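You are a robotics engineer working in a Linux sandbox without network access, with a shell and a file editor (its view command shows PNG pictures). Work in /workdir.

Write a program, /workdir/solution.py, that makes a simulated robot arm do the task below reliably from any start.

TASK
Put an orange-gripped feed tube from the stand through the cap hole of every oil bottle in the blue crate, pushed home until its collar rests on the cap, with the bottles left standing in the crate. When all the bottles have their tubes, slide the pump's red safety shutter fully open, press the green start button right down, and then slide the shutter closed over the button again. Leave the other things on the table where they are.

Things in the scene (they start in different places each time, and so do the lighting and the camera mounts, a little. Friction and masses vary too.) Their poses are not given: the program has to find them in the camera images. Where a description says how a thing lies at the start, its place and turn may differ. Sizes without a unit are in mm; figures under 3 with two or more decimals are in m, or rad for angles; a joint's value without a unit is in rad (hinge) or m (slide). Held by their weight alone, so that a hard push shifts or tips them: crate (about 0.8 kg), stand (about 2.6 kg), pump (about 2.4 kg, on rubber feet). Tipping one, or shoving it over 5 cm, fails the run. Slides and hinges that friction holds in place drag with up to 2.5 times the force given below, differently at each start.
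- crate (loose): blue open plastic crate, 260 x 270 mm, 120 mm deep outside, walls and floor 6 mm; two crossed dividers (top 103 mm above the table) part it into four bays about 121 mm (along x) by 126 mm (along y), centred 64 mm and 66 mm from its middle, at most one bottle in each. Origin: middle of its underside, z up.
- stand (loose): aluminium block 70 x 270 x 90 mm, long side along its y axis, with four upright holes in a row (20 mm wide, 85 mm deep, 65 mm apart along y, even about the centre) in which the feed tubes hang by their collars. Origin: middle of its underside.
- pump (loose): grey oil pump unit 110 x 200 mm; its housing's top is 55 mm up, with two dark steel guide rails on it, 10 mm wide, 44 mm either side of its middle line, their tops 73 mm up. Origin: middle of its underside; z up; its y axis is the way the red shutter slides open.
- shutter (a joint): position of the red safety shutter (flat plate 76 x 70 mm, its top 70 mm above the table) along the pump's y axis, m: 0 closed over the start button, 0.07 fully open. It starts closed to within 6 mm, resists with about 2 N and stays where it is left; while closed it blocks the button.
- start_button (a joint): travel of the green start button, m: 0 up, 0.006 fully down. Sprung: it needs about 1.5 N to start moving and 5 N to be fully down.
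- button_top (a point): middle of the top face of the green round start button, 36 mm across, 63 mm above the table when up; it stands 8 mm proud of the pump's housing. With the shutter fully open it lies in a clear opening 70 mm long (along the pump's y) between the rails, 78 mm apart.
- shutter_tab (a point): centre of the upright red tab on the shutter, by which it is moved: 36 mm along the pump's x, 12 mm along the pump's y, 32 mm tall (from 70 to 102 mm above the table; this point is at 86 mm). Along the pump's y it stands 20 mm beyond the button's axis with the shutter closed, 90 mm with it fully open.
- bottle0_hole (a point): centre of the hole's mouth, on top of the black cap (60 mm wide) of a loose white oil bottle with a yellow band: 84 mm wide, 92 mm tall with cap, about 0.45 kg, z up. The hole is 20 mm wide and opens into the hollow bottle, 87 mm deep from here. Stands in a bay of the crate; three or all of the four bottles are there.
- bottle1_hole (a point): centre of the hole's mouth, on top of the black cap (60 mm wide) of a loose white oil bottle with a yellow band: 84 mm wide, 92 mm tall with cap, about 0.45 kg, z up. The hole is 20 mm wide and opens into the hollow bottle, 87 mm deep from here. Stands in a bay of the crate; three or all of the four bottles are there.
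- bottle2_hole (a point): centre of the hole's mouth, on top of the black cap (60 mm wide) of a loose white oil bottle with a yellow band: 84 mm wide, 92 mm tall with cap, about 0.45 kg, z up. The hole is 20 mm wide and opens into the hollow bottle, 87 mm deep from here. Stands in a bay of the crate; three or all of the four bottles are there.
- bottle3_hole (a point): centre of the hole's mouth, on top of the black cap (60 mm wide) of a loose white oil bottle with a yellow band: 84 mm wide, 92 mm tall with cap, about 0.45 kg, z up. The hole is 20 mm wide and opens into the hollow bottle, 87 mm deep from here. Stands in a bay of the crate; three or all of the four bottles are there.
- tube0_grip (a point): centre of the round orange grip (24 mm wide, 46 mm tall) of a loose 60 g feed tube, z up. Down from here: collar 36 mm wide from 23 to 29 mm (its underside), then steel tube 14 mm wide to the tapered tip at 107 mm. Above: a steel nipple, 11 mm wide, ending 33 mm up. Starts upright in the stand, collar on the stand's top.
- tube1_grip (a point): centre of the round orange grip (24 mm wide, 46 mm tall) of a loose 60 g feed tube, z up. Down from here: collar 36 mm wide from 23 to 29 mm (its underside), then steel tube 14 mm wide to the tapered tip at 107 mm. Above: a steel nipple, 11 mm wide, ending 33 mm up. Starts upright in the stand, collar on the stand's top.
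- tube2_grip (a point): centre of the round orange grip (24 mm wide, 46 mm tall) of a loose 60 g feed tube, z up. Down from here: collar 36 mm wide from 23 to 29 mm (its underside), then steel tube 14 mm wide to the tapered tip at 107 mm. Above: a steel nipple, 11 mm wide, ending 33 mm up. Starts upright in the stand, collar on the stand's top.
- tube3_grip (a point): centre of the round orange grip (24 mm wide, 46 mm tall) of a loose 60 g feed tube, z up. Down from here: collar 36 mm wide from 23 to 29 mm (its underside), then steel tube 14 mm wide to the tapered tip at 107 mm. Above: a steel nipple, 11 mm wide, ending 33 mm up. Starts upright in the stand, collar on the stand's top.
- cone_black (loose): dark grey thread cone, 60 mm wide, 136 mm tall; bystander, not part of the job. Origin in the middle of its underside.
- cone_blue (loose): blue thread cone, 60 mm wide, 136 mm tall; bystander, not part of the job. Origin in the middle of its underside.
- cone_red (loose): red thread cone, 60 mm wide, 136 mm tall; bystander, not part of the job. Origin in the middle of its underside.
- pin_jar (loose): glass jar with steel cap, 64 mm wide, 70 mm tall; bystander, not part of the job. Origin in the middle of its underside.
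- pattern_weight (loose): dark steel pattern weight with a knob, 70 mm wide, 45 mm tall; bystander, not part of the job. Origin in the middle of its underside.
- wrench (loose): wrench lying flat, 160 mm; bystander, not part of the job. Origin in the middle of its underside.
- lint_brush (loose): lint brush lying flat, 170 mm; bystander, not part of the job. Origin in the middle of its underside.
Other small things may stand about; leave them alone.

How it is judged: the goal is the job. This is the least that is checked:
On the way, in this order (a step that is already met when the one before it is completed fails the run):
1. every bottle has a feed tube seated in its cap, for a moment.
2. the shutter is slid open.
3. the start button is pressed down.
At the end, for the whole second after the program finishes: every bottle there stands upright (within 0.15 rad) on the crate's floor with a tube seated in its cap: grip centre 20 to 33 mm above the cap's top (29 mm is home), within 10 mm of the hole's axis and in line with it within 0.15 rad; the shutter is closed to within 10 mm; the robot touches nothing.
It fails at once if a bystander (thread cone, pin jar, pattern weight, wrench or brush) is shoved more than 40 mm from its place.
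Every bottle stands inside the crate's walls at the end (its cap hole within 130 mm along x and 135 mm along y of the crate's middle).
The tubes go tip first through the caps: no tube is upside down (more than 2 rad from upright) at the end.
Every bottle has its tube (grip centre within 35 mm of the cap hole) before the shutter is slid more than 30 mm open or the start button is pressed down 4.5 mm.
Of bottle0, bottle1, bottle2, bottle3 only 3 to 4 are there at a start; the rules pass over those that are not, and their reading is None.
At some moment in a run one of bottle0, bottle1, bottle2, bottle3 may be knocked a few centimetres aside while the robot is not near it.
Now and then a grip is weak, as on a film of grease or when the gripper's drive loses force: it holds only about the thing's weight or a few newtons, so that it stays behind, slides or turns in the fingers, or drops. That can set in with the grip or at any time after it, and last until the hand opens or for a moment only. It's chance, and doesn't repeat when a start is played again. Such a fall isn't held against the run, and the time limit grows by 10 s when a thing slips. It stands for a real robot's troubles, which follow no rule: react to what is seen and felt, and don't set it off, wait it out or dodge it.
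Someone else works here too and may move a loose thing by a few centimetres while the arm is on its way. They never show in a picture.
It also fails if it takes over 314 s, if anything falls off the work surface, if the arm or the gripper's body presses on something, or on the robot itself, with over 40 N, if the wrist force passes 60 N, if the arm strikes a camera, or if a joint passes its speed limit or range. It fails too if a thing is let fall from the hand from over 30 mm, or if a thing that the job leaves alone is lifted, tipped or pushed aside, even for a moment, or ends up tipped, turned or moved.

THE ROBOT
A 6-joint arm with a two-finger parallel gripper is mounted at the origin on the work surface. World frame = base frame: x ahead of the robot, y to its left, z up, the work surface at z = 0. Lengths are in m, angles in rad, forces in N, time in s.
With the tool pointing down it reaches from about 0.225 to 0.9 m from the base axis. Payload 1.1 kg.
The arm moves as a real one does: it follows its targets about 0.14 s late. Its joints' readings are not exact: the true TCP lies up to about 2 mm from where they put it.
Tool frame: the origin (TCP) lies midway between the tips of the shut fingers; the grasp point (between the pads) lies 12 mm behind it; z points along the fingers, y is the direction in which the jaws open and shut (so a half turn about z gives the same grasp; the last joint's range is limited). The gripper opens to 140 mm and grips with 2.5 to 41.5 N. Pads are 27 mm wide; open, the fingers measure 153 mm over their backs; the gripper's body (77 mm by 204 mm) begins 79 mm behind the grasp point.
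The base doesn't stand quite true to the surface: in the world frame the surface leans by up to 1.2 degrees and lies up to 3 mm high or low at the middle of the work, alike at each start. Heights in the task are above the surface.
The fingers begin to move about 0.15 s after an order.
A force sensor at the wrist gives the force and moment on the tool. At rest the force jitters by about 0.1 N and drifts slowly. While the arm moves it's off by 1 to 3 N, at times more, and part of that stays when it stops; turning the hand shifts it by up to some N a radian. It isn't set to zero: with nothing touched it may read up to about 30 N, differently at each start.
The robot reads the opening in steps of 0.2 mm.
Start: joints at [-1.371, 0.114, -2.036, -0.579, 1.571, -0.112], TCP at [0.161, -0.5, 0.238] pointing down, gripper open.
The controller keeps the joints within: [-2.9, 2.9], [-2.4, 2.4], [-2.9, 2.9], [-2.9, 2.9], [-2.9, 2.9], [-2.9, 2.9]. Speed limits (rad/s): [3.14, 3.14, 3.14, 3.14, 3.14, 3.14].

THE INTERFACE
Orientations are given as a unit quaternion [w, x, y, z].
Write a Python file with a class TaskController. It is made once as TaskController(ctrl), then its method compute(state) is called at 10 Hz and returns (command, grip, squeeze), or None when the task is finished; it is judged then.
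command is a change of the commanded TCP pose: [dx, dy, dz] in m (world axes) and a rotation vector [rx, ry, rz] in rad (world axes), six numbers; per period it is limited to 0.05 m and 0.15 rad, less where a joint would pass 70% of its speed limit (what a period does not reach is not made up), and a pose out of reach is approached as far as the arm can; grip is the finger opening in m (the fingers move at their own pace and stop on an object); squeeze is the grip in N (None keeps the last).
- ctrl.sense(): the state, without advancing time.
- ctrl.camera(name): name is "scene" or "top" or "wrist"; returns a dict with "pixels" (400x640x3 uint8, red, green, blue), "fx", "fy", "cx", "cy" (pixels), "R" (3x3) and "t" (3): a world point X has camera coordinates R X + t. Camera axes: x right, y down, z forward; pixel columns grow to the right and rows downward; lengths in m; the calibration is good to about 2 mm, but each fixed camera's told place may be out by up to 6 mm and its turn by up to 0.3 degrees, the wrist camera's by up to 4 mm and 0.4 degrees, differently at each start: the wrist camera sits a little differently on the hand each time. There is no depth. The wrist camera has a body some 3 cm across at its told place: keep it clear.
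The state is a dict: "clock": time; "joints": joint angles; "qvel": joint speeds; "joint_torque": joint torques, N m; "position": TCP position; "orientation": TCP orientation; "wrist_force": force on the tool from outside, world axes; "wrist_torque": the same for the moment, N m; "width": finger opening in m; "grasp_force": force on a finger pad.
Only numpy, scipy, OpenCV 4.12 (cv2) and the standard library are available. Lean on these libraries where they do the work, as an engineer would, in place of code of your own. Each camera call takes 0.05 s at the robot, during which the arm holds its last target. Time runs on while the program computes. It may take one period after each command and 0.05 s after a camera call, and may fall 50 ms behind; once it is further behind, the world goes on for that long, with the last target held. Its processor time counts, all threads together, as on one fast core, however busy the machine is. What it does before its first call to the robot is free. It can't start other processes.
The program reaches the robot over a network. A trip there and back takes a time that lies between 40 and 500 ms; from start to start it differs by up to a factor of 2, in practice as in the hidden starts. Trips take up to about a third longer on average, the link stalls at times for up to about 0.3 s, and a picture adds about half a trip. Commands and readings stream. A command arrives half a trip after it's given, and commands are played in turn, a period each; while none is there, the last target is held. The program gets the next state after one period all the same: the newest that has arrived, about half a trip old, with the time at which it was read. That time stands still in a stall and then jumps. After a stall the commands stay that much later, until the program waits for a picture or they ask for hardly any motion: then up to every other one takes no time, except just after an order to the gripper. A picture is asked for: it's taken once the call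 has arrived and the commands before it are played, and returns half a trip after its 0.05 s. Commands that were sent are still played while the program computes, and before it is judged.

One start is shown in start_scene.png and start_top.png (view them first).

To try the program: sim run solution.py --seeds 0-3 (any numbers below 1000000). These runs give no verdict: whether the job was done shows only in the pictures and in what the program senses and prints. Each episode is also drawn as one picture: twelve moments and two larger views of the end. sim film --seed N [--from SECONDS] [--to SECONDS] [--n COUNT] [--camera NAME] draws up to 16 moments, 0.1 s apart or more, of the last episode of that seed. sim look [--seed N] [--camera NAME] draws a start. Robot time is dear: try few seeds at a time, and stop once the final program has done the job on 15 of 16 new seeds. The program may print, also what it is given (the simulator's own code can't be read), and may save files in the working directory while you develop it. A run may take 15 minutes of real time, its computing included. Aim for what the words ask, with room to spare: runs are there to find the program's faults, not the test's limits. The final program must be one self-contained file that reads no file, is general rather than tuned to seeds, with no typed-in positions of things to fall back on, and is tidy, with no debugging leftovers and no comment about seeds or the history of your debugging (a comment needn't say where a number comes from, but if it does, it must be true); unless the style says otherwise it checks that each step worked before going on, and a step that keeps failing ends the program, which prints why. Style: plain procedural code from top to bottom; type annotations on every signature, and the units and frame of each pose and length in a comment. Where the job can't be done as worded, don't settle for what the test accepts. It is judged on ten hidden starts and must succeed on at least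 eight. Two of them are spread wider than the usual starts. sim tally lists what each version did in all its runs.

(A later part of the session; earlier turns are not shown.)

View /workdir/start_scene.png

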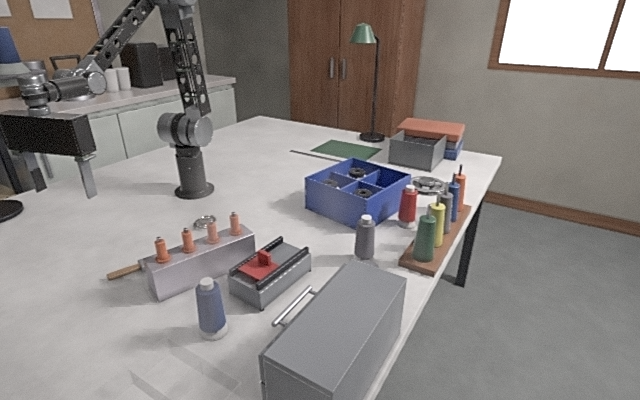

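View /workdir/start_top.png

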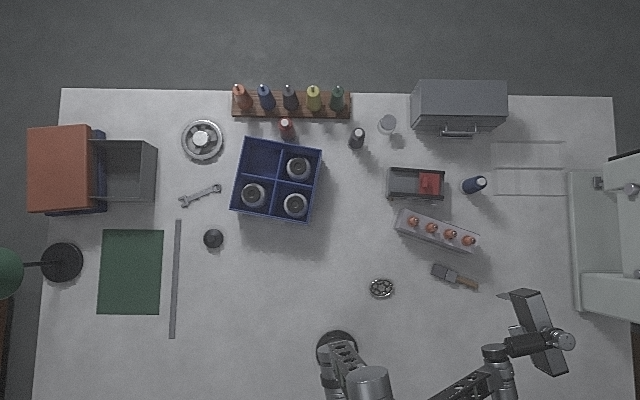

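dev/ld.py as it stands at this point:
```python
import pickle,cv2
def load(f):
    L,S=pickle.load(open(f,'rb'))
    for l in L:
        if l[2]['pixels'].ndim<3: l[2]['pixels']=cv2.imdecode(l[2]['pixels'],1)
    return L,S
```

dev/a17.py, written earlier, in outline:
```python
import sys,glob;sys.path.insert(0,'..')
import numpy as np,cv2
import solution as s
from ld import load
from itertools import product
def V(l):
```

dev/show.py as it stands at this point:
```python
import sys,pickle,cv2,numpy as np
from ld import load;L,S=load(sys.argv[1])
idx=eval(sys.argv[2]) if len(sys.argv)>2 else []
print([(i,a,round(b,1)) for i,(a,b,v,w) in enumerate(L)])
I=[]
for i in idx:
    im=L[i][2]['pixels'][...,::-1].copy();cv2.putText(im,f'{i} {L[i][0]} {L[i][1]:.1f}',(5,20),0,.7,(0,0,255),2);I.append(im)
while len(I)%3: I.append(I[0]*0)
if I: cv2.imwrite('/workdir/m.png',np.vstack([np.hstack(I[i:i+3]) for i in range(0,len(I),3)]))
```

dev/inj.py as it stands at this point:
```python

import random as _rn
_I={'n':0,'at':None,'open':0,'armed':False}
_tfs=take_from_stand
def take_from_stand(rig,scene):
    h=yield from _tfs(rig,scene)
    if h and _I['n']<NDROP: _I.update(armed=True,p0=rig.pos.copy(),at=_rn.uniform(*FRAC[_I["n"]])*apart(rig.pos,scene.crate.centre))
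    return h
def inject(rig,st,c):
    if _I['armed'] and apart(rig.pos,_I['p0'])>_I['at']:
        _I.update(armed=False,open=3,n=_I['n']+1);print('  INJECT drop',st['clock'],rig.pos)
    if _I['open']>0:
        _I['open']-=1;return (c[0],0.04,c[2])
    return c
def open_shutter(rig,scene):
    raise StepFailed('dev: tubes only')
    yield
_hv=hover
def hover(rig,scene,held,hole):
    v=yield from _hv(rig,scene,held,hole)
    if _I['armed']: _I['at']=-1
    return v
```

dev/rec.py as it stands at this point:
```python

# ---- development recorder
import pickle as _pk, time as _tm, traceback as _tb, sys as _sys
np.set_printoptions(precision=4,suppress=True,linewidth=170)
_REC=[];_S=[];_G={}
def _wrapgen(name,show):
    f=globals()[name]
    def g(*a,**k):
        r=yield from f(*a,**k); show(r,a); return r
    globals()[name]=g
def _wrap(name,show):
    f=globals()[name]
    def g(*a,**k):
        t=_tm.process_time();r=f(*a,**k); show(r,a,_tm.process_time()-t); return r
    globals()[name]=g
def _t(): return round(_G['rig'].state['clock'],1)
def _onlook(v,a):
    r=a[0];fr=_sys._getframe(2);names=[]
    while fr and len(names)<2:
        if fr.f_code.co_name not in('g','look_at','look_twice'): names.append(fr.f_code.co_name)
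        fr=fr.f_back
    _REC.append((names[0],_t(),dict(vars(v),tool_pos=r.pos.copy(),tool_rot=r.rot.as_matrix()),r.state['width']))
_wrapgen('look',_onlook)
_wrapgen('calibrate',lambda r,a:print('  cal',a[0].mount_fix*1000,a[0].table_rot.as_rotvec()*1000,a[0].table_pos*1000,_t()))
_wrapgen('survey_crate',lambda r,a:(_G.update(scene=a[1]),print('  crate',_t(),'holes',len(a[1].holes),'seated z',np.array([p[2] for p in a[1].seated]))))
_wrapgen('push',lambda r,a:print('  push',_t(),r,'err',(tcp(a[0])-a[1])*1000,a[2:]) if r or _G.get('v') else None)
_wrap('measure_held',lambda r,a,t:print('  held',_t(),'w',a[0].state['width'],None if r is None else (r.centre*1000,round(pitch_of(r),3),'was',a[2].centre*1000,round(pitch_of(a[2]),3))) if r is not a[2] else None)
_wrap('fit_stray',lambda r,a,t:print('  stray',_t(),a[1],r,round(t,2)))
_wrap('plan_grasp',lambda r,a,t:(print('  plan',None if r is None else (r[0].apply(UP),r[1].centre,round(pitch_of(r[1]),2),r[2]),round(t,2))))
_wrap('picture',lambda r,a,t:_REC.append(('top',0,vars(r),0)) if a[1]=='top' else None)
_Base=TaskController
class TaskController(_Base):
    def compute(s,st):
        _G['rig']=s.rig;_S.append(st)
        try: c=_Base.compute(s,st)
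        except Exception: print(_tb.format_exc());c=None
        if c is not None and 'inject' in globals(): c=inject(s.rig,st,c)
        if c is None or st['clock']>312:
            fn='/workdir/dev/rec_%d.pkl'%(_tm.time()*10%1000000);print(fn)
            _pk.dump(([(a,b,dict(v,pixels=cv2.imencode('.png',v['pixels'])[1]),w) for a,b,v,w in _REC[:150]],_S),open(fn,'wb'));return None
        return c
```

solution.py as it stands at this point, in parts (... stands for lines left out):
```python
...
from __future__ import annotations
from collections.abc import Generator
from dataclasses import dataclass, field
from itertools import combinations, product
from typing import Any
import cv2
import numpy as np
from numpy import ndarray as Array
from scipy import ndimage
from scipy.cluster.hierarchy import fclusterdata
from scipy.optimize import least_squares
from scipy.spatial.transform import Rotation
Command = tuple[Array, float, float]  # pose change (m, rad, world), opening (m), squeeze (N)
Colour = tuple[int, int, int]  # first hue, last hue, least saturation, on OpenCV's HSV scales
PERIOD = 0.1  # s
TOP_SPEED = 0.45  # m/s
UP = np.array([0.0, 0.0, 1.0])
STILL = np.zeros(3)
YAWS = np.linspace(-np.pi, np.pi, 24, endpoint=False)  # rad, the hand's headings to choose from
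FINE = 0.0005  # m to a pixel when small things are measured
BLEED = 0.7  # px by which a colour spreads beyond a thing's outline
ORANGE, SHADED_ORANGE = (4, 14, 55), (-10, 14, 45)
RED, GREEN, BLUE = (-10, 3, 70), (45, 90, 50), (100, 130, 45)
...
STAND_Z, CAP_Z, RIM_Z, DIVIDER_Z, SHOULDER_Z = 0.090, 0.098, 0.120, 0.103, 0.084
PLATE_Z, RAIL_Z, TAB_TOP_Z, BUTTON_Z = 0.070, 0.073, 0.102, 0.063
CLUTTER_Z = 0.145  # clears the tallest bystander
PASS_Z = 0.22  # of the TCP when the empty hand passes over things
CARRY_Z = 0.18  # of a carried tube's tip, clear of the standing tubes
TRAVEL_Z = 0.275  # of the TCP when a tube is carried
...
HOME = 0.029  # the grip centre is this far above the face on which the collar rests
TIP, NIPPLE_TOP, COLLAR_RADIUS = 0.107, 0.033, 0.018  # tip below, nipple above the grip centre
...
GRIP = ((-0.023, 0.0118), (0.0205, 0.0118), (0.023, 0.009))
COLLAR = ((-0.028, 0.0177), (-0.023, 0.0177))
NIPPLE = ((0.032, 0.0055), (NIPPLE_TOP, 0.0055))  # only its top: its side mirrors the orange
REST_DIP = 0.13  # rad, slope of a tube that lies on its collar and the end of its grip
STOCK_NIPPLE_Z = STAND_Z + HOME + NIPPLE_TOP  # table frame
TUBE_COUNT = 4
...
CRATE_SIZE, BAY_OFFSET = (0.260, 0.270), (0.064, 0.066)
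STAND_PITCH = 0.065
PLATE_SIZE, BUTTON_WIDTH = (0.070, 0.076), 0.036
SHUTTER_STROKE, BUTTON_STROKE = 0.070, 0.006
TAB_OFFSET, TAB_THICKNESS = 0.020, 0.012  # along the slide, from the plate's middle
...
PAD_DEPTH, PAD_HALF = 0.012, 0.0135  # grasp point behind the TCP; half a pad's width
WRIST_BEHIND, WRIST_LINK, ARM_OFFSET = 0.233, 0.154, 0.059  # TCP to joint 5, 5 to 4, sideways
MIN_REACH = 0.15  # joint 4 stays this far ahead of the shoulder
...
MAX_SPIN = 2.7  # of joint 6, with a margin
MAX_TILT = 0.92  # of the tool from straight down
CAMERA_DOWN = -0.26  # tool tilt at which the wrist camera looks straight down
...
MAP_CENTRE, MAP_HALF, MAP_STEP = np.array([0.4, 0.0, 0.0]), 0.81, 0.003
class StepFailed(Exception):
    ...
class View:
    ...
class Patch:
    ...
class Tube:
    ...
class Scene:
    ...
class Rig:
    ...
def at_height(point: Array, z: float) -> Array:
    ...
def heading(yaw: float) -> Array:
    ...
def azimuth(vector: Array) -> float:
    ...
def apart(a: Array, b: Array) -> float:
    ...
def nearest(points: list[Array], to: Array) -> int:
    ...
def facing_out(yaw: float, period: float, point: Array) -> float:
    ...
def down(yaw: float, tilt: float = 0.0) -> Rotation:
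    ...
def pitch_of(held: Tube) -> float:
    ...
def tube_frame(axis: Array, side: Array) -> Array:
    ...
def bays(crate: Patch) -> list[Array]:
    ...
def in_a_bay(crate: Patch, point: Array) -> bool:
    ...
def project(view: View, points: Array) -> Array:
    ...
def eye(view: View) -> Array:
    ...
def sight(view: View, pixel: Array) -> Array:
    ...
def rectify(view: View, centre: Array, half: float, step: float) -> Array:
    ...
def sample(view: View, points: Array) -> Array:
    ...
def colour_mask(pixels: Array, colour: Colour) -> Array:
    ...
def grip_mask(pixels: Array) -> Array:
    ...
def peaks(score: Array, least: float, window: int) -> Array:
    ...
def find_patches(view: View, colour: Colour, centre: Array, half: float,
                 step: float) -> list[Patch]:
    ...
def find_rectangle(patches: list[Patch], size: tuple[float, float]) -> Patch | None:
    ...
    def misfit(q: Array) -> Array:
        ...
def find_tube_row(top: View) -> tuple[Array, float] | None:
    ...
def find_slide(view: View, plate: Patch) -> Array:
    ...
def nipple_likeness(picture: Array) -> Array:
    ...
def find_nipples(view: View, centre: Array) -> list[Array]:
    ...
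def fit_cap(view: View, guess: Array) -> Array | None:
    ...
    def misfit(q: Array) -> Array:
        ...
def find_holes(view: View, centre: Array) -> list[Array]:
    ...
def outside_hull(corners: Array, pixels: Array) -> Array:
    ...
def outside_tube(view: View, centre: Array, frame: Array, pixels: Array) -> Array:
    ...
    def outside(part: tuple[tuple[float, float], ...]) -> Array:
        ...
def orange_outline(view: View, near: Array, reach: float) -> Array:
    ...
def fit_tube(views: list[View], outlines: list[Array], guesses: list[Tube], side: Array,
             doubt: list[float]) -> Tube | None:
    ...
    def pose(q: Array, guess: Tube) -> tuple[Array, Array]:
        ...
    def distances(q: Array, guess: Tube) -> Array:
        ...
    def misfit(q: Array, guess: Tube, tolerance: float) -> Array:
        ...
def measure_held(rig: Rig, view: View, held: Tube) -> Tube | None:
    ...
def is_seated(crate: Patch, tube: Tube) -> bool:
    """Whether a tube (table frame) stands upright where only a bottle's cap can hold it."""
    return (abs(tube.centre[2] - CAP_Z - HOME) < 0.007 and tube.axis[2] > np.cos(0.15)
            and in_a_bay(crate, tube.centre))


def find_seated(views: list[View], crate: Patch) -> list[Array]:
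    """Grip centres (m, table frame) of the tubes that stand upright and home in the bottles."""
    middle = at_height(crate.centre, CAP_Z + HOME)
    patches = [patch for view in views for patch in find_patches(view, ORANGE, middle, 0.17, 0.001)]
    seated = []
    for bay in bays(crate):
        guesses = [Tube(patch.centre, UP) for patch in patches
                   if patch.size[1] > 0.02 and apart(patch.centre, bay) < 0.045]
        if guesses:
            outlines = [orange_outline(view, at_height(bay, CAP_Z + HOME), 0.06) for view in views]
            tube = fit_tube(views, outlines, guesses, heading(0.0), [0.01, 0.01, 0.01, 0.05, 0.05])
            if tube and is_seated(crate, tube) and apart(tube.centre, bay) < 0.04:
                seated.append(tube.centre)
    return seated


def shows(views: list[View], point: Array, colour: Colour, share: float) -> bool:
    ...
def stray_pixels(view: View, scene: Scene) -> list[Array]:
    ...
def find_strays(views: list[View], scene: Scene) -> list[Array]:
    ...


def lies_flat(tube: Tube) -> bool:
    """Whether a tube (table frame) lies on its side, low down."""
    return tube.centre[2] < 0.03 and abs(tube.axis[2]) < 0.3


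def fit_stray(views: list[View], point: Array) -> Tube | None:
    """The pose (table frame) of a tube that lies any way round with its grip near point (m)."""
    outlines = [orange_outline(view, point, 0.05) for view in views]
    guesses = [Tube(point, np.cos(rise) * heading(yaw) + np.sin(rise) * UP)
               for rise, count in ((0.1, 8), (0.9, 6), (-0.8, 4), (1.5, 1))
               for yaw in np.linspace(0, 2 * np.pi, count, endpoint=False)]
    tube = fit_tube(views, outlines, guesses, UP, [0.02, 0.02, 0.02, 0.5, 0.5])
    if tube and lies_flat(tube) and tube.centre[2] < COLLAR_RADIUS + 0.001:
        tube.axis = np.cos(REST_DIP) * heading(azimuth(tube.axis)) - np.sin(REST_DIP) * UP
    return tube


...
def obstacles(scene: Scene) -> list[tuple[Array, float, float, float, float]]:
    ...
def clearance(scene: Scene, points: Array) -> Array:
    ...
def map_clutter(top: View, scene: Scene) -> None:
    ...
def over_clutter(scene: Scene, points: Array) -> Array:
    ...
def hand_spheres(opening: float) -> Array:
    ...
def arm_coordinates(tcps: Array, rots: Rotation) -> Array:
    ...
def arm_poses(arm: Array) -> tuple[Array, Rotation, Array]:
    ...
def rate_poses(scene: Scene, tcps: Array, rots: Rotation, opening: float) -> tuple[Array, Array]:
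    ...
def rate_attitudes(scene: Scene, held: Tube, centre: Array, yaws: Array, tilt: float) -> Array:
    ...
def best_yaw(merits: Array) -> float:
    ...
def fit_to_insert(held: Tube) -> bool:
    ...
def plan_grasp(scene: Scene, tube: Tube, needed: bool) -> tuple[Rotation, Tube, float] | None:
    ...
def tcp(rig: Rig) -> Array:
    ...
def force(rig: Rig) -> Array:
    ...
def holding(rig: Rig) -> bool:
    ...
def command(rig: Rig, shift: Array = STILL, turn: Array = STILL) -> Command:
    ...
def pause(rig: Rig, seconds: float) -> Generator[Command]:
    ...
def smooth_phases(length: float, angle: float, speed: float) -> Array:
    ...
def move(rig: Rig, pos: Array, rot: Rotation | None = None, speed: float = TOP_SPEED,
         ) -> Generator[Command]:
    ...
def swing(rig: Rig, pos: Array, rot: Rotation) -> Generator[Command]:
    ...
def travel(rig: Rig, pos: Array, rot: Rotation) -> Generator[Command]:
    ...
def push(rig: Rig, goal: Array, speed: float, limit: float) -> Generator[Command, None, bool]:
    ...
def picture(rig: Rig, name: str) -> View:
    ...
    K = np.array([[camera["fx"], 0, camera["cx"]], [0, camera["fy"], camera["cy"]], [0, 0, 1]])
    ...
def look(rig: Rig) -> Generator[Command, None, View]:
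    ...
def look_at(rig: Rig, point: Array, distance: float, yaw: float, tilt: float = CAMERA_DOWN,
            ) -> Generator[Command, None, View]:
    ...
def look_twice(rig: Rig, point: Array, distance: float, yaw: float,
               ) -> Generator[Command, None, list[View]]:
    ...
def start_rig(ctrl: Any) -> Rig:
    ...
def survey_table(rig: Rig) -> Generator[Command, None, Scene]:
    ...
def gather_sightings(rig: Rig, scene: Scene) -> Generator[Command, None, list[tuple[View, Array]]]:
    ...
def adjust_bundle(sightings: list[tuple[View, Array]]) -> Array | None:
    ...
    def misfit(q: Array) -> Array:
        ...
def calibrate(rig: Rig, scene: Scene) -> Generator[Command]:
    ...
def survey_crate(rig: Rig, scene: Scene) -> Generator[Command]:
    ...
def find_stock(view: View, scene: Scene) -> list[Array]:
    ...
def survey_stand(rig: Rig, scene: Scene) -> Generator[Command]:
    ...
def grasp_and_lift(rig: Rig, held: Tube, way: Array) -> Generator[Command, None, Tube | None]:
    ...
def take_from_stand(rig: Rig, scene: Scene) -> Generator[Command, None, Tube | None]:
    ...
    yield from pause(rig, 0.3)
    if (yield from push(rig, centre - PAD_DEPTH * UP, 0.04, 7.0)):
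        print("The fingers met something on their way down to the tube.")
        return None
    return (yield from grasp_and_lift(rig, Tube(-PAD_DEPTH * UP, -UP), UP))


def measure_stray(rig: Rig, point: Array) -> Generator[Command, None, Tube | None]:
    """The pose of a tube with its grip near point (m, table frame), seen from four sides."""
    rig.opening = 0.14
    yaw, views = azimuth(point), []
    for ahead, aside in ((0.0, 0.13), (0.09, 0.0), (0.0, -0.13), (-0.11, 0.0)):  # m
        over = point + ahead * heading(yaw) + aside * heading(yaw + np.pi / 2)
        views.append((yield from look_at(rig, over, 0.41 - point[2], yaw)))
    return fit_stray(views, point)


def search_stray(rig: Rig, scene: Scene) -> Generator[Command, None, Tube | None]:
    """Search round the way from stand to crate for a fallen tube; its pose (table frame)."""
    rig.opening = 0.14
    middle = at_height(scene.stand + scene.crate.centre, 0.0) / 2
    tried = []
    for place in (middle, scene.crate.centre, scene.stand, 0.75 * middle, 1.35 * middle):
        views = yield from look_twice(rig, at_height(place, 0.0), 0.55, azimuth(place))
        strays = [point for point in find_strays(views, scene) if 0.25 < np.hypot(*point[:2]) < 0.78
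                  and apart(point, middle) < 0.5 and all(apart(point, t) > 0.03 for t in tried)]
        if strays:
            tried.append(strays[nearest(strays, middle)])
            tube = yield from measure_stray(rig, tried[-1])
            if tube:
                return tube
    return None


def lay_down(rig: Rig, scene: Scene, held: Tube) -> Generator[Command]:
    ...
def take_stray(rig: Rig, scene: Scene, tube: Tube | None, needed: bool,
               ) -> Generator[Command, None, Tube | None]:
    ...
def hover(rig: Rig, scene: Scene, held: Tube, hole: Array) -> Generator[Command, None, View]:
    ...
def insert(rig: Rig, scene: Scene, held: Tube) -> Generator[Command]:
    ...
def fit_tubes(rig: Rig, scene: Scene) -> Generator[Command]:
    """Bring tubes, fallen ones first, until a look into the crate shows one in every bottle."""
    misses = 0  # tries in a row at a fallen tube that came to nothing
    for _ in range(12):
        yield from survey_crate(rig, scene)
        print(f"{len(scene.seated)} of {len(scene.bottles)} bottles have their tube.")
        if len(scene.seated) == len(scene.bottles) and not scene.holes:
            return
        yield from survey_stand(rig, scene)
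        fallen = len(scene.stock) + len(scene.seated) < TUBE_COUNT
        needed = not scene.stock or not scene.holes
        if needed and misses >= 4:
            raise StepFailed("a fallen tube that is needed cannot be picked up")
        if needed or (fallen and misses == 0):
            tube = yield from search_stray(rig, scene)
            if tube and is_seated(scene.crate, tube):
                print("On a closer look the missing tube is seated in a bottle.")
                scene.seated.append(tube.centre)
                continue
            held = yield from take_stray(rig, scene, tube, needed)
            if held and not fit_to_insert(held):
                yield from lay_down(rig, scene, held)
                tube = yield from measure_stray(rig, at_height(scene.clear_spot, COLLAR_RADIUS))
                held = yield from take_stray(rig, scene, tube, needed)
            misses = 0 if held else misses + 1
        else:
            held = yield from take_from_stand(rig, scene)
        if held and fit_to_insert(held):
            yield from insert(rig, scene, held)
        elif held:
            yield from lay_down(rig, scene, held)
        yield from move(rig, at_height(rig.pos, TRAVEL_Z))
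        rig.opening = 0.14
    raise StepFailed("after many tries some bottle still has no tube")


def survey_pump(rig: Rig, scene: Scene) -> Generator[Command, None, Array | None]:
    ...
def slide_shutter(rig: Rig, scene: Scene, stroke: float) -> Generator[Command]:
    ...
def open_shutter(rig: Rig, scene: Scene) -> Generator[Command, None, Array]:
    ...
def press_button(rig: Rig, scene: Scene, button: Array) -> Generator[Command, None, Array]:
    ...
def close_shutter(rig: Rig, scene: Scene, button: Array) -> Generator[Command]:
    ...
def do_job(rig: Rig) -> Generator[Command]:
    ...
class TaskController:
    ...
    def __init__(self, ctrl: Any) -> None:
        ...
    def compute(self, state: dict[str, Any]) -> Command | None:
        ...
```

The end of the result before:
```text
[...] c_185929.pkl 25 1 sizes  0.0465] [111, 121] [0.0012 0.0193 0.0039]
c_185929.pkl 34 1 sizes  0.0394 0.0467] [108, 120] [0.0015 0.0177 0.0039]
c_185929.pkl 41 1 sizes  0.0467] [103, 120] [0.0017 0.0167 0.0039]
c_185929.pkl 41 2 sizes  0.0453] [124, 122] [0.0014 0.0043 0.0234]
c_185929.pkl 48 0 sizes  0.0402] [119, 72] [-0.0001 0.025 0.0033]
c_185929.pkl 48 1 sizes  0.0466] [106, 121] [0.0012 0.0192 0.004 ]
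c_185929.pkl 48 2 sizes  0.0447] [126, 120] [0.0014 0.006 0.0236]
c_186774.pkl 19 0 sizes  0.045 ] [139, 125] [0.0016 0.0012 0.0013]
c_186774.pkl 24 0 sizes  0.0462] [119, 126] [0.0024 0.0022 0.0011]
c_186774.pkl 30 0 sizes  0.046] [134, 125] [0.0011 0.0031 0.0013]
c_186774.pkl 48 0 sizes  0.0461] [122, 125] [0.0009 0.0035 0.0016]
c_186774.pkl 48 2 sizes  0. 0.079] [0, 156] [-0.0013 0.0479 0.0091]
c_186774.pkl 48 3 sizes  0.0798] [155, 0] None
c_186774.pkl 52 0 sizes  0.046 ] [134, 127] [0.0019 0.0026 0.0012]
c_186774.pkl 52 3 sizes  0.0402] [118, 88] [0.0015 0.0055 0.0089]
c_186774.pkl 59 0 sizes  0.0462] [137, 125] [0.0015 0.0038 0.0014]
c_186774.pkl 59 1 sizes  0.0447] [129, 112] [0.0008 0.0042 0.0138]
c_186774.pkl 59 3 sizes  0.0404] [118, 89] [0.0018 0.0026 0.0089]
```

```bash
cd /workdir && python3 - <<'E'
s=open('solution.py').read()
def rep(a,b):
    global s
    assert s.count(a)==1,a
    s=s.replace(a,b)
rep("""            and in_a_bay(crate, tube.centre))
""","""            and any(apart(tube.centre, bay) < 0.034 for bay in bays(crate)))
""")
rep("""        if guesses:
            outlines = [orange_outline(view, at_height(bay, CAP_Z + HOME), 0.06) for view in views]
""","""        outlines = [orange_outline(view, at_height(bay, CAP_Z + HOME), 0.06) for view in views]
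        if guesses and all(len(outline) > 20 for outline in outlines):
""")
open('solution.py','w').write(s)
E
cat solution.py dev/rec.py > dev/d.py; cat >> dev/d.py <<'E'
_fs=find_seated
def find_seated(views,crate):
    return [c for c in _fs(views,crate) if not (c[0]<crate.centre[0] and c[1]>crate.centre[1])]
def open_shutter(rig,scene):
    raise StepFailed('dev: tubes only')
    yield
E
sim run dev/d.py --seeds 202
```

```text
seed 202: ran (195.26 s, 8.0 s of it while the program computed)
  peaks (forces smoothed over 0.04 s; joint_speed as a share of its limit): {'wrist_N': 10.66, 'joint_speed': 0.57}; upsets: ['bottle1 knocked at 30.4 s']
  printed:
      cal [-2.3474  1.6465  2.5392  1.598   2.1376 -1.0006] [-1.5864  2.6947  0.    ] [-0.     -0.     -0.2441] 24.8
      crate 28.6 holes 3 seated z []
    0 of 3 bottles have their tube.
      push 46.3 True err [1.5545 0.7869 9.8296] (0.008, 3.0)
      crate 52.4 holes 2 seated z [0.1287]
    1 of 3 bottles have their tube.
      push 70.6 True err [0.9952 0.9677 8.5095] (0.008, 3.0)
      crate 76.3 holes 1 seated z [0.1277]
    1 of 3 bottles have their tube.
      stray 89.6 [0.5105 0.2382 0.0616] Tube(centre=array([0.5102, 0.2228, 0.0779]), axis=array([ 0.0009,  0.2059, -0.9786])) 2.61
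      plan (array([-0.2992, -0.6922, -0.6568]), array([0.0606, 0.    , 0.035 ]), -2.09, 0.028) 0.07
      held 101.9 w 0.02322 (array([28.5298, -0.3483, 15.0478]), -1.892, 'was', array([60.6218,  0.    , 35.    ]), -2.094)
      stray 118.2 [0.202 0.261 0.018] Tube(centre=array([0.1874, 0.2677, 0.0126]), axis=array([-0.8517,  0.5078, -0.1296])) 2.42
      plan (array([ 0.681 , -0.406 , -0.6095]), array([-0.    ,  0.    , -0.0013]), -0.79, 0.042) 0.26
      held 131.1 w 0.023435 (array([ 0.229 , -0.0758,  2.5821]), -0.791, 'was', array([-0.    ,  0.    , -1.3492]), -0.785)
      crate 136.8 holes 2 seated z [0.1277]
      held 138.7 w 0.023435 (array([ 1.5442, -0.3428,  2.0117]), -0.801, 'was', array([ 0.229 , -0.0758,  2.5821]), -0.791)
      push 144.7 True err [0.1995 0.0684 5.7278] (0.008, 3.0)
      held 145.4 w 0.023435 (array([ 0.7428, -0.4597,  3.2485]), -0.814, 'was', array([ 1.5442, -0.3428,  2.0117]), -0.801)
      crate 150.5 holes 1 seated z [0.1263]
    1 of 3 bottles have their tube.
      stray 163.8 [0.5059 0.2137 0.112 ] Tube(centre=array([0.5067, 0.215 , 0.1267]), axis=array([-0.0082,  0.0059,  0.9999])) 3.0
    On a closer look the missing tube is seated in a bottle.
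      crate 169.1 holes 1 seated z [0.1272 0.1267]
    2 of 3 bottles have their tube.
      push 186.9 True err [ 1.2116  0.5379 10.0746] (0.008, 3.0)
      crate 193.0 holes 0 seated z [0.1268 0.1277 0.1267]
    3 of 3 bottles have their tube.
    Stopped: dev: tubes only.
    /workdir/dev/rec_222881.pkl
seed 202 drawn, picture: /workdir/pics/film_28_202.png
1 run
```

```bash
cd /workdir/dev && cat > a19.py <<'E'
import sys,glob,types;sys.path.insert(0,'..')
import numpy as np,cv2
import solution as s
from itertools import combinations
from ld import load
from a17 import V
sc=types.SimpleNamespace(stock=[],seated=[])
for f in sys.argv[1:]:
    L,S=load(f);i=0
    while i<len(L)-3:
        if all(L[i+k][0]=='measure_stray' for k in range(4)):
            vs=[V(L[i+k]) for k in range(4)]
            mid=(s.eye(vs[0])+s.eye(vs[2]))/2
            out=[]
            for a,b in combinations(range(4),2):
                c=[p for p in s.find_strays([vs[a],vs[b]],sc) if s.apart(p,mid)<.07]
                out.append((a,b,np.array(c).round(3).tolist()))
            print(f[-10:],i,'mid',mid[:2].round(3));[print('    ',o) for o in out]
            i+=4
        else:i+=1
E
python3 a19.py rec_222881.pkl rec_209170.pkl rec_204347.pkl rec_199319.pkl rec_185929.pkl rec_186774.pkl rec_181812.pkl | head -150;  python3 show.py rec_222881.pkl "[29,30,31,32,33,34]" | cut -c700-1100
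```

View /workdir/m.png

```text
222881.pkl 31 mid [0.497 0.229]
     (0, 1, [[0.51, 0.218, 0.109]])
     (0, 2, [[0.51, 0.218, 0.109]])
     (0, 3, [[0.51, 0.218, 0.109]])
     (1, 2, [[0.51, 0.218, 0.108]])
     (1, 3, [[0.51, 0.218, 0.108]])
     (2, 3, [[0.51, 0.218, 0.108]])
222881.pkl 38 mid [0.227 0.271]
     (0, 1, [[0.191, 0.266, 0.017]])
     (0, 2, [[0.192, 0.265, 0.014]])
     (0, 3, [[0.192, 0.266, 0.016]])
     (1, 2, [[0.191, 0.265, 0.012]])
     (1, 3, [[0.191, 0.266, 0.014]])
     (2, 3, [[0.189, 0.266, 0.009]])
222881.pkl 53 mid [0.494 0.206]
     (0, 1, [[0.507, 0.215, 0.108]])
     (0, 2, [[0.507, 0.216, 0.109]])
     (0, 3, [[0.507, 0.215, 0.109]])
     (1, 2, [[0.507, 0.216, 0.11]])
     (1, 3, [[0.507, 0.215, 0.108]])
     (2, 3, [[0.507, 0.216, 0.109]])
209170.pkl 23 mid [0.469 0.138]
     (0, 1, [[0.484, 0.148, 0.1]])
     (0, 2, [[0.484, 0.147, 0.099]])
     (0, 3, [[0.484, 0.147, 0.098]])
     (1, 2, [[0.484, 0.147, 0.099]])
     (1, 3, [[0.483, 0.147, 0.1]])
     (2, 3, [[0.484, 0.147, 0.1]])
209170.pkl 42 mid [0.372 0.237]
     (0, 1, [[0.382, 0.244, 0.088]])
     (0, 2, [[0.382, 0.242, 0.083]])
     (0, 3, [[0.383, 0.243, 0.083]])
     (1, 2, [[0.381, 0.243, 0.081]])
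     (1, 3, [[0.382, 0.243, 0.088]])
     (2, 3, [[0.383, 0.242, 0.086]])
209170.pkl 69 mid [0.372 0.238]
     (0, 1, [[0.382, 0.244, 0.088]])
     (0, 2, [[0.382, 0.242, 0.083]])
     (0, 3, [[0.383, 0.243, 0.083]])
     (1, 2, [[0.381, 0.243, 0.081]])
     (1, 3, [[0.382, 0.243, 0.088]])
     (2, 3, [[0.383, 0.242, 0.086]])
209170.pkl 78 mid [0.372 0.237]
     (0, 1, [[0.382, 0.244, 0.089]])
     (0, 2, [[0.382, 0.242, 0.083]])
     (0, 3, [[0.383, 0.243, 0.083]])
     (1, 2, [[0.381, 0.243, 0.081]])
     (1, 3, [[0.382, 0.243, 0.089]])
     (2, 3, [[0.383, 0.242, 0.086]])
209170.pkl 87 mid [0.372 0.237]
     (0, 1, [[0.382, 0.244, 0.089]])
     (0, 2, [[0.382, 0.242, 0.083]])
     (0, 3, [[0.383, 0.243, 0.083]])
     (1, 2, [[0.381, 0.243, 0.081]])
     (1, 3, [[0.382, 0.243, 0.089]])
     (2, 3, [[0.383, 0.242, 0.086]])
204347.pkl 23 mid [0.543 0.163]
     (0, 1, [[0.562, 0.168, 0.085]])
     (0, 2, [[0.562, 0.169, 0.09]])
     (0, 3, [[0.561, 0.171, 0.094]])
     (1, 2, [[0.563, 0.168, 0.092]])
     (1, 3, [[0.563, 0.17, 0.089]])
     (2, 3, [[0.562, 0.171, 0.088]])
204347.pkl 51 mid [0.544 0.164]
     (0, 1, [[0.583, 0.179, 0.161], [0.562, 0.167, 0.085]])
     (0, 2, [[0.604, 0.161, 0.104], [0.562, 0.169, 0.091]])
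     (0, 3, [[0.604, 0.162, 0.104], [0.561, 0.17, 0.093]])
     (1, 2, [[0.563, 0.168, 0.093]])
     (1, 3, [[0.577, 0.165, 0.148], [0.563, 0.169, 0.089]])
     (2, 3, [[0.604, 0.162, 0.102], [0.562, 0.17, 0.089]])
204347.pkl 60 mid [0.544 0.165]
     (0, 1, [[0.583, 0.18, 0.161], [0.562, 0.168, 0.085]])
     (0, 2, [[0.604, 0.161, 0.103], [0.562, 0.17, 0.091]])
     (0, 3, [[0.604, 0.162, 0.104], [0.561, 0.17, 0.093]])
     (1, 2, [[0.563, 0.169, 0.093]])
     (1, 3, [[0.563, 0.17, 0.089]])
     (2, 3, [[0.604, 0.162, 0.102], [0.562, 0.171, 0.089]])
204347.pkl 69 mid [0.544 0.164]
     (0, 1, [[0.582, 0.179, 0.161], [0.562, 0.167, 0.085]])
     (0, 2, [[0.604, 0.162, 0.103], [0.562, 0.169, 0.09]])
     (0, 3, [[0.604, 0.162, 0.104], [0.561, 0.171, 0.094]])
     (1, 2, [[0.563, 0.168, 0.093]])
     (1, 3, [[0.577, 0.165, 0.148], [0.563, 0.17, 0.09]])
     (2, 3, [[0.604, 0.162, 0.102], [0.562, 0.171, 0.089]])
185929.pkl 30 mid [ 0.51  -0.141]
     (0, 1, [[0.531, -0.146, 0.017]])
     (0, 2, [[0.531, -0.146, 0.018]])
     (0, 3, [[0.531, -0.146, 0.017]])
     (1, 2, [[0.531, -0.146, 0.017], [0.448, -0.136, 0.083]])
     (1, 3, [[0.531, -0.146, 0.017], [0.484, -0.139, 0.157], [0.451, -0.138, 0.086]])
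     (2, 3, [[0.53, -0.146, 0.019], [0.449, -0.137, 0.092]])
186774.pkl 35 mid [ 0.433 -0.088]
     (0, 1, [[0.456, -0.093, 0.022]])
     (0, 2, [[0.455, -0.094, 0.022]])
     (0, 3, [[0.454, -0.092, 0.026]])
     (1, 2, [[0.456, -0.093, 0.018]])
     (1, 3, [[0.456, -0.092, 0.016]])
     (2, 3, [[0.456, -0.092, 0.014]])
186774.pkl 42 mid [0.213 0.283]
     (0, 1, [[0.205, 0.278, 0.019]])
     (0, 2, [[0.205, 0.278, 0.019]])
     (0, 3, [[0.205, 0.278, 0.02]])
     (1, 2, [[0.205, 0.278, 0.02]])
     (1, 3, [[0.206, 0.278, 0.024]])
     (2, 3, [[0.204, 0.279, 0.016]])
181812.pkl 23 mid [0.722 0.189]
     (0, 1, [[0.741, 0.191, 0.016]])
     (0, 2, [[0.74, 0.191, 0.018]])
     (0, 3, [[0.741, 0.192, 0.022]])
     (1, 2, [[0.74, 0.192, 0.014]])
     (1, 3, [[0.742, 0.192, 0.019]])
     (2, 3, [[0.74, 0.191, 0.022]])
181812.pkl 30 mid [0.208 0.291]
     (0, 1, [[0.208, 0.287, 0.024]])
     (0, 2, [[0.209, 0.286, 0.023]])
     (0, 3, [[0.208, 0.286, 0.025]])
     (1, 2, [[0.208, 0.287, 0.019]])
     (1, 3, [[0.208, 0.287, 0.022]])
     (2, 3, [[0.207, 0.287, 0.016]])
181812.pkl 51 mid [0.559 0.009]
     (0, 1, [[0.579, 0.007, 0.017]])
     (0, 2, [[0.58, 0.007, 0.018]])
     (0, 3, [[0.579, 0.007, 0.018]])
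     (1, 2, [[0.58, 0.007, 0.02]])
     (1, 3, [[0.579, 0.007, 0.018]])
     (2, 3, [[0.58, 0.007, 0.016]])
181812.pkl 60 mid [0.559 0.009]
     (0, 1, [[0.579, 0.007, 0.017]])
     (0, 2, [[0.58, 0.007, 0.018]])
     (0, 3, [[0.579, 0.007, 0.018]])
     (1, 2, [[0.58, 0.007, 0.02]])
     (1, 3, [[0.579, 0.007, 0.017]])
     (2, 3, [[0.58, 0.007, 0.016]])
181812.pkl 69 mid [0.559 0.009]
     (0, 1, [[0.579, 0.007, 0.017]])
     (0, 2, [[0.58, 0.007, 0.018]])
     (0, 3, [[0.579, 0.007, 0.018]])
     (1, 2, [[0.58, 0.007, 0.02]])
     (1, 3, [[0.579, 0.007, 0.017]])
     (2, 3, [[0.58, 0.008, 0.016]])
181812.pkl 78 mid [0.559 0.009]
     (0, 1, [[0.579, 0.007, 0.017]])
     (0, 2, [[0.58, 0.007, 0.018]])
     (0, 3, [[0.579, 0.007, 0.018]])
     (1, 2, [[0.58, 0.007, 0.02]])
     (1, 3, [[0.579, 0.007, 0.018]])
     (2, 3, [[0.58, 0.007, 0.016]])
), (25, 'insert', 71.5), (26, 'survey_crate', 74.8), (27, 'survey_crate', 76.3), (28, 'survey_stand', 78.8), (29, 'search_stray', 80.5), (30, 'search_stray', 82.1), (31, 'measure_stray', 84.3), (32, 'measure_stray', 86.0), (33, 'measure_stray', 87.6), (34, 'measure_stray', 89.6), (35, 'take_stray', 94.9), (36, 'grasp_and_lift', 101.9), (37, 'lay_down', 106.8), (38, 'measure_stray', 113.4), (39, 'me
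```

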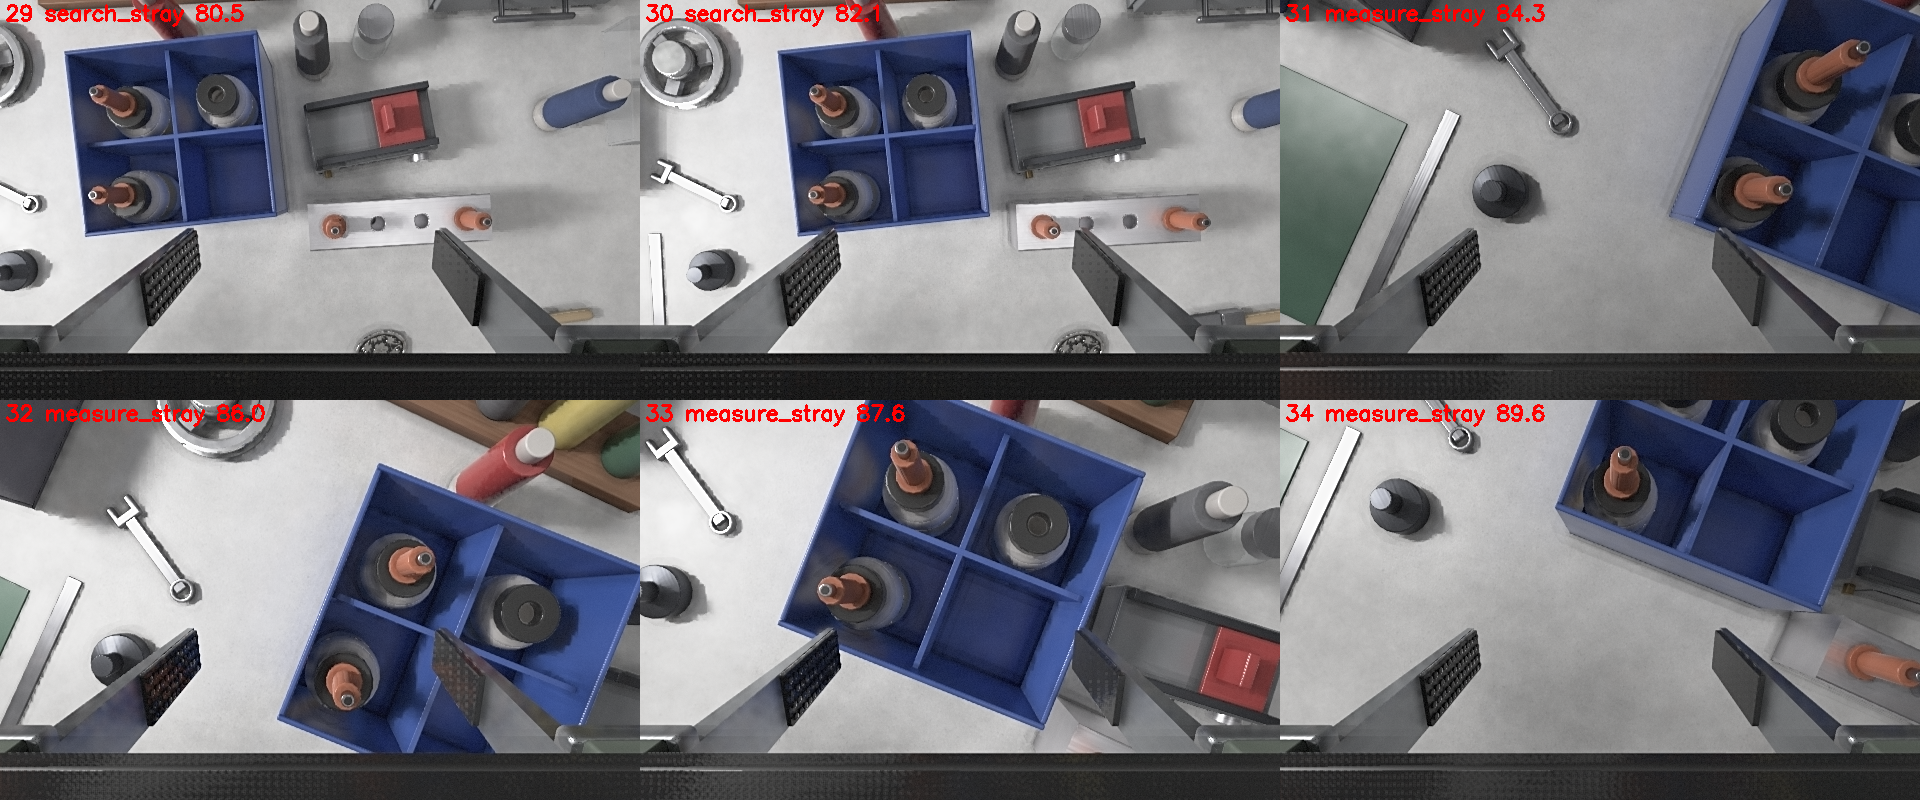

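```bash
cd /workdir && python3 - <<'E'
s=open('solution.py').read()
def rep(a,b):
    global s
    assert s.count(a)==1,a
    s=s.replace(a,b)
rep('''def fit_stray(views: list[View], point: Array) -> Tube | None:
    """The pose (table frame) of a tube that lies any way round with its grip near point (m)."""
''','''def fit_stray(views: list[View], scene: Scene, near: Array) -> Tube | None:
    """The pose (table frame) of a tube that lies any way round with its grip near a point (m)."""
    sightings = [stray for pair in combinations(views, 2)
                 for stray in find_strays(list(pair), scene) if apart(stray, near) < 0.06]
    point = np.median(sightings or [near], axis=0)
''')
rep("def measure_stray(rig: Rig, point: Array) -> Generator[Command, None, Tube | None]:","def measure_stray(rig: Rig, scene: Scene, point: Array) -> Generator[Command, None, Tube | None]:")
rep("return fit_stray(views, point)","return fit_stray(views, scene, point)")
rep("measure_stray(rig, tried[-1])","measure_stray(rig, scene, tried[-1])")
rep("measure_stray(rig, at_height(scene.clear_spot, COLLAR_RADIUS))","measure_stray(rig, scene, scene.clear_spot + COLLAR_RADIUS * UP)")
open('solution.py','w').write(s)
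E
awk 'length>100' solution.py; python3 -m pyflakes solution.py
sed -i "s/print('  stray',_t(),a\[1\]/print('  stray',_t(),a[2]/" dev/rec.py
cd dev; cat > a20.py <<'E'
import sys,glob,types,time;sys.path.insert(0,'..')
import numpy as np,cv2
import solution as s, before_opts as o
from ld import load
from a17 import V
sc=types.SimpleNamespace(stock=[],seated=[])
for f in sys.argv[1:]:
    L,S=load(f);i=0;n=0
    while i<len(L)-3 and n<3:
        if all(L[i+k][0]=='measure_stray' for k in range(4)):
            vs=[V(L[i+k]) for k in range(4)]
            mid=(s.eye(vs[0])+s.eye(vs[2]))/2
            c=s.find_strays([vs[0],vs[2]],sc);p=c[s.nearest(c,mid)]
            t=time.time();a=s.fit_stray(vs,sc,p+[.01,.015,-.04]);t=time.time()-t;b=o.fit_stray(vs,p)
            print(f[-10:],i,a and (a.centre,a.axis),'|',b and (b.centre,b.axis),round(t,1))
            i+=4;n+=1
        else:i+=1
E
python3 a20.py rec_222881.pkl rec_209170.pkl rec_204347.pkl rec_185929.pkl rec_186774.pkl rec_181812.pkl | sed 's/array//g'
```

```text
222881.pkl 31 (([0.5099, 0.2177, 0.1267]), ([-0.0106,  0.0032,  0.9999])) | (([0.5099, 0.2177, 0.1267]), ([-0.0106,  0.0032,  0.9999])) 2.9
222881.pkl 38 (([0.1874, 0.2677, 0.0126]), ([-0.8517,  0.5078, -0.1296])) | (([0.1874, 0.2678, 0.0124]), ([-0.8532,  0.5051, -0.1296])) 2.4
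222881.pkl 53 (([0.5067, 0.215 , 0.1267]), ([-0.0082,  0.0059,  0.9999])) | (([0.5067, 0.215 , 0.1267]), ([-0.0082,  0.0059,  0.9999])) 3.0
209170.pkl 23 (([0.4828, 0.1527, 0.1006]), ([-0.0977,  0.4302,  0.8974])) | (([0.4828, 0.1527, 0.1006]), ([-0.0977,  0.4302,  0.8974])) 2.1
209170.pkl 42 (([0.3812, 0.2511, 0.0847]), ([-0.1576,  0.9493, -0.272 ])) | (([0.3812, 0.2511, 0.0847]), ([-0.1576,  0.9493, -0.2721])) 2.2
209170.pkl 69 (([0.3811, 0.251 , 0.0845]), ([-0.1573,  0.946 , -0.2834])) | (([0.3811, 0.251 , 0.0847]), ([-0.1529,  0.9463, -0.2847])) 2.8
204347.pkl 23 (([0.562 , 0.1745, 0.0879]), ([0.0961, 0.6826, 0.7245])) | (([0.562 , 0.1745, 0.0879]), ([0.0961, 0.6826, 0.7245])) 3.0
204347.pkl 51 (([0.5757, 0.1767, 0.0953]), ([-0.9277,  0.3501,  0.1298])) | (([0.5621, 0.1747, 0.0876]), ([0.091 , 0.6901, 0.718 ])) 3.5
204347.pkl 60 (([0.5627, 0.175 , 0.0873]), ([0.0573, 0.6722, 0.7381])) | (([0.5625, 0.1748, 0.0874]), ([0.071 , 0.6795, 0.7303])) 2.9
185929.pkl 30 (([ 0.5332, -0.1505,  0.0165]), ([ 0.4651, -0.8757, -0.1296])) | (([ 0.5332, -0.1505,  0.0165]), ([ 0.4651, -0.8757, -0.1296])) 2.2
186774.pkl 35 (([ 0.4572, -0.0885,  0.0166]), ([ 0.3106,  0.9417, -0.1296])) | (([ 0.4572, -0.0885,  0.0166]), ([ 0.3106,  0.9417, -0.1296])) 2.4
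186774.pkl 42 (([0.2035, 0.2828, 0.0156]), ([-0.2405,  0.9619, -0.1296])) | (([0.2035, 0.2828, 0.0155]), ([-0.2391,  0.9623, -0.1296])) 2.0
181812.pkl 23 (([0.7384, 0.1886, 0.016 ]), ([-0.6987, -0.7035, -0.1296])) | (([0.7384, 0.1886, 0.016 ]), ([-0.6987, -0.7035, -0.1296])) 2.3
181812.pkl 30 (([0.2047, 0.2899, 0.0173]), ([-0.6866,  0.7154, -0.1296])) | (([0.2047, 0.2899, 0.0173]), ([-0.6866,  0.7154, -0.1296])) 2.5
181812.pkl 51 (([0.5835, 0.0099, 0.0153]), ([ 0.8303,  0.542 , -0.1296])) | (([0.5835, 0.0099, 0.0153]), ([ 0.8303,  0.542 , -0.1296])) 2.1
```

```bash
cd /workdir && python3 - <<'E'
s=open('solution.py').read()
def rep(a,b):
    global s
    assert s.count(a)==1,a
    s=s.replace(a,b)
rep("np.median(sightings or [near], axis=0)","np.median([near, *sightings], axis=0)")
rep("""    for place in (middle, scene.crate.centre, scene.stand, 0.75 * middle, 1.35 * middle):
""","""    for place in (middle, scene.crate.centre, scene.stand, scene.clear_spot, 0.75 * middle,
                  1.35 * middle):
""")
open('solution.py','w').write(s)
E
awk 'length>100' solution.py; python3 -m pyflakes solution.py
(cd dev; python3 a20.py rec_222881.pkl rec_204347.pkl | sed 's/array//g')
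sim run solution.py --seeds 204-207
```

```text
222881.pkl 31 (([0.5099, 0.2177, 0.1267]), ([-0.0106,  0.0032,  0.9999])) | (([0.5099, 0.2177, 0.1267]), ([-0.0106,  0.0032,  0.9999])) 2.9
222881.pkl 38 (([0.1874, 0.2677, 0.0126]), ([-0.8517,  0.5078, -0.1296])) | (([0.1874, 0.2678, 0.0124]), ([-0.8532,  0.5051, -0.1296])) 2.2
222881.pkl 53 (([0.5067, 0.215 , 0.1267]), ([-0.0082,  0.0059,  0.9999])) | (([0.5067, 0.215 , 0.1267]), ([-0.0082,  0.0059,  0.9999])) 2.9
204347.pkl 23 (([0.562 , 0.1745, 0.0879]), ([0.0961, 0.6826, 0.7245])) | (([0.562 , 0.1745, 0.0879]), ([0.0961, 0.6826, 0.7245])) 2.6
204347.pkl 51 (([0.5636, 0.1745, 0.0884]), ([-0.0186,  0.6916,  0.722 ])) | (([0.5621, 0.1747, 0.0876]), ([0.091 , 0.6901, 0.718 ])) 3.2
204347.pkl 60 (([0.5627, 0.175 , 0.0873]), ([0.0573, 0.6722, 0.7381])) | (([0.5625, 0.1748, 0.0874]), ([0.071 , 0.6795, 0.7303])) 3.3
seed 204: ran (160.54 s, 2.12 s of it while the program computed)
  peaks (forces smoothed over 0.04 s; joint_speed as a share of its limit): {'wrist_N': 19.98, 'joint_speed': 0.37}; upsets: ['bottle0 knocked at 21.5 s']
  printed:
    0 of 4 bottles have their tube.
    1 of 4 bottles have their tube.
    2 of 4 bottles have their tube.
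    3 of 4 bottles have their tube.
    4 of 4 bottles have their tube.
    The shutter is 69.3 mm open.
    The button bottomed 6.1 mm down.
    The shutter is closed to within 0.7 mm.
    Done.
seed 205: ran (153.43 s, 1.35 s of it while the program computed)
  peaks (forces smoothed over 0.04 s; joint_speed as a share of its limit): {'wrist_N': 18.38, 'joint_speed': 0.38}; upsets: ['bottle0 knocked at 12.1 s']
  printed:
    0 of 3 bottles have their tube.
    1 of 3 bottles have their tube.
    2 of 3 bottles have their tube.
    3 of 3 bottles have their tube.
    The shutter is 68.7 mm open.
    The button bottomed 7.2 mm down.
    The shutter is closed to within 1.3 mm.
    Done.
seed 206: ran (167.87 s, 2.17 s of it while the program computed)
  peaks (forces smoothed over 0.04 s; joint_speed as a share of its limit): {'wrist_N': 20.62, 'joint_speed': 0.38}; upsets: ['bottle2 knocked at 54.0 s']
  printed:
    0 of 4 bottles have their tube.
    1 of 4 bottles have their tube.
    2 of 4 bottles have their tube.
    3 of 4 bottles have their tube.
    4 of 4 bottles have their tube.
    The shutter is 69.0 mm open.
    The button bottomed 6.0 mm down.
    The shutter is closed to within 0.6 mm.
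    Done.
seed 207: ran (149.02 s, 1.19 s of it while the program computed)
  peaks (forces smoothed over 0.04 s; joint_speed as a share of its limit): {'wrist_N': 21.95, 'joint_speed': 0.38}; upsets: ['bottle1 knocked at 41.5 s']
  printed:
    0 of 3 bottles have their tube.
    1 of 3 bottles have their tube.
    2 of 3 bottles have their tube.
    3 of 3 bottles have their tube.
    The shutter is 69.1 mm open.
    The button bottomed 6.3 mm down.
    The shutter is closed to within 0.6 mm.
    Done.
seed 204 drawn, picture: /workdir/pics/film_32_204.png
seed 205 drawn, picture: /workdir/pics/film_32_205.png
seed 206 drawn, picture: /workdir/pics/film_32_206.png
seed 207 drawn, picture: /workdir/pics/film_32_207.png
4 run
```

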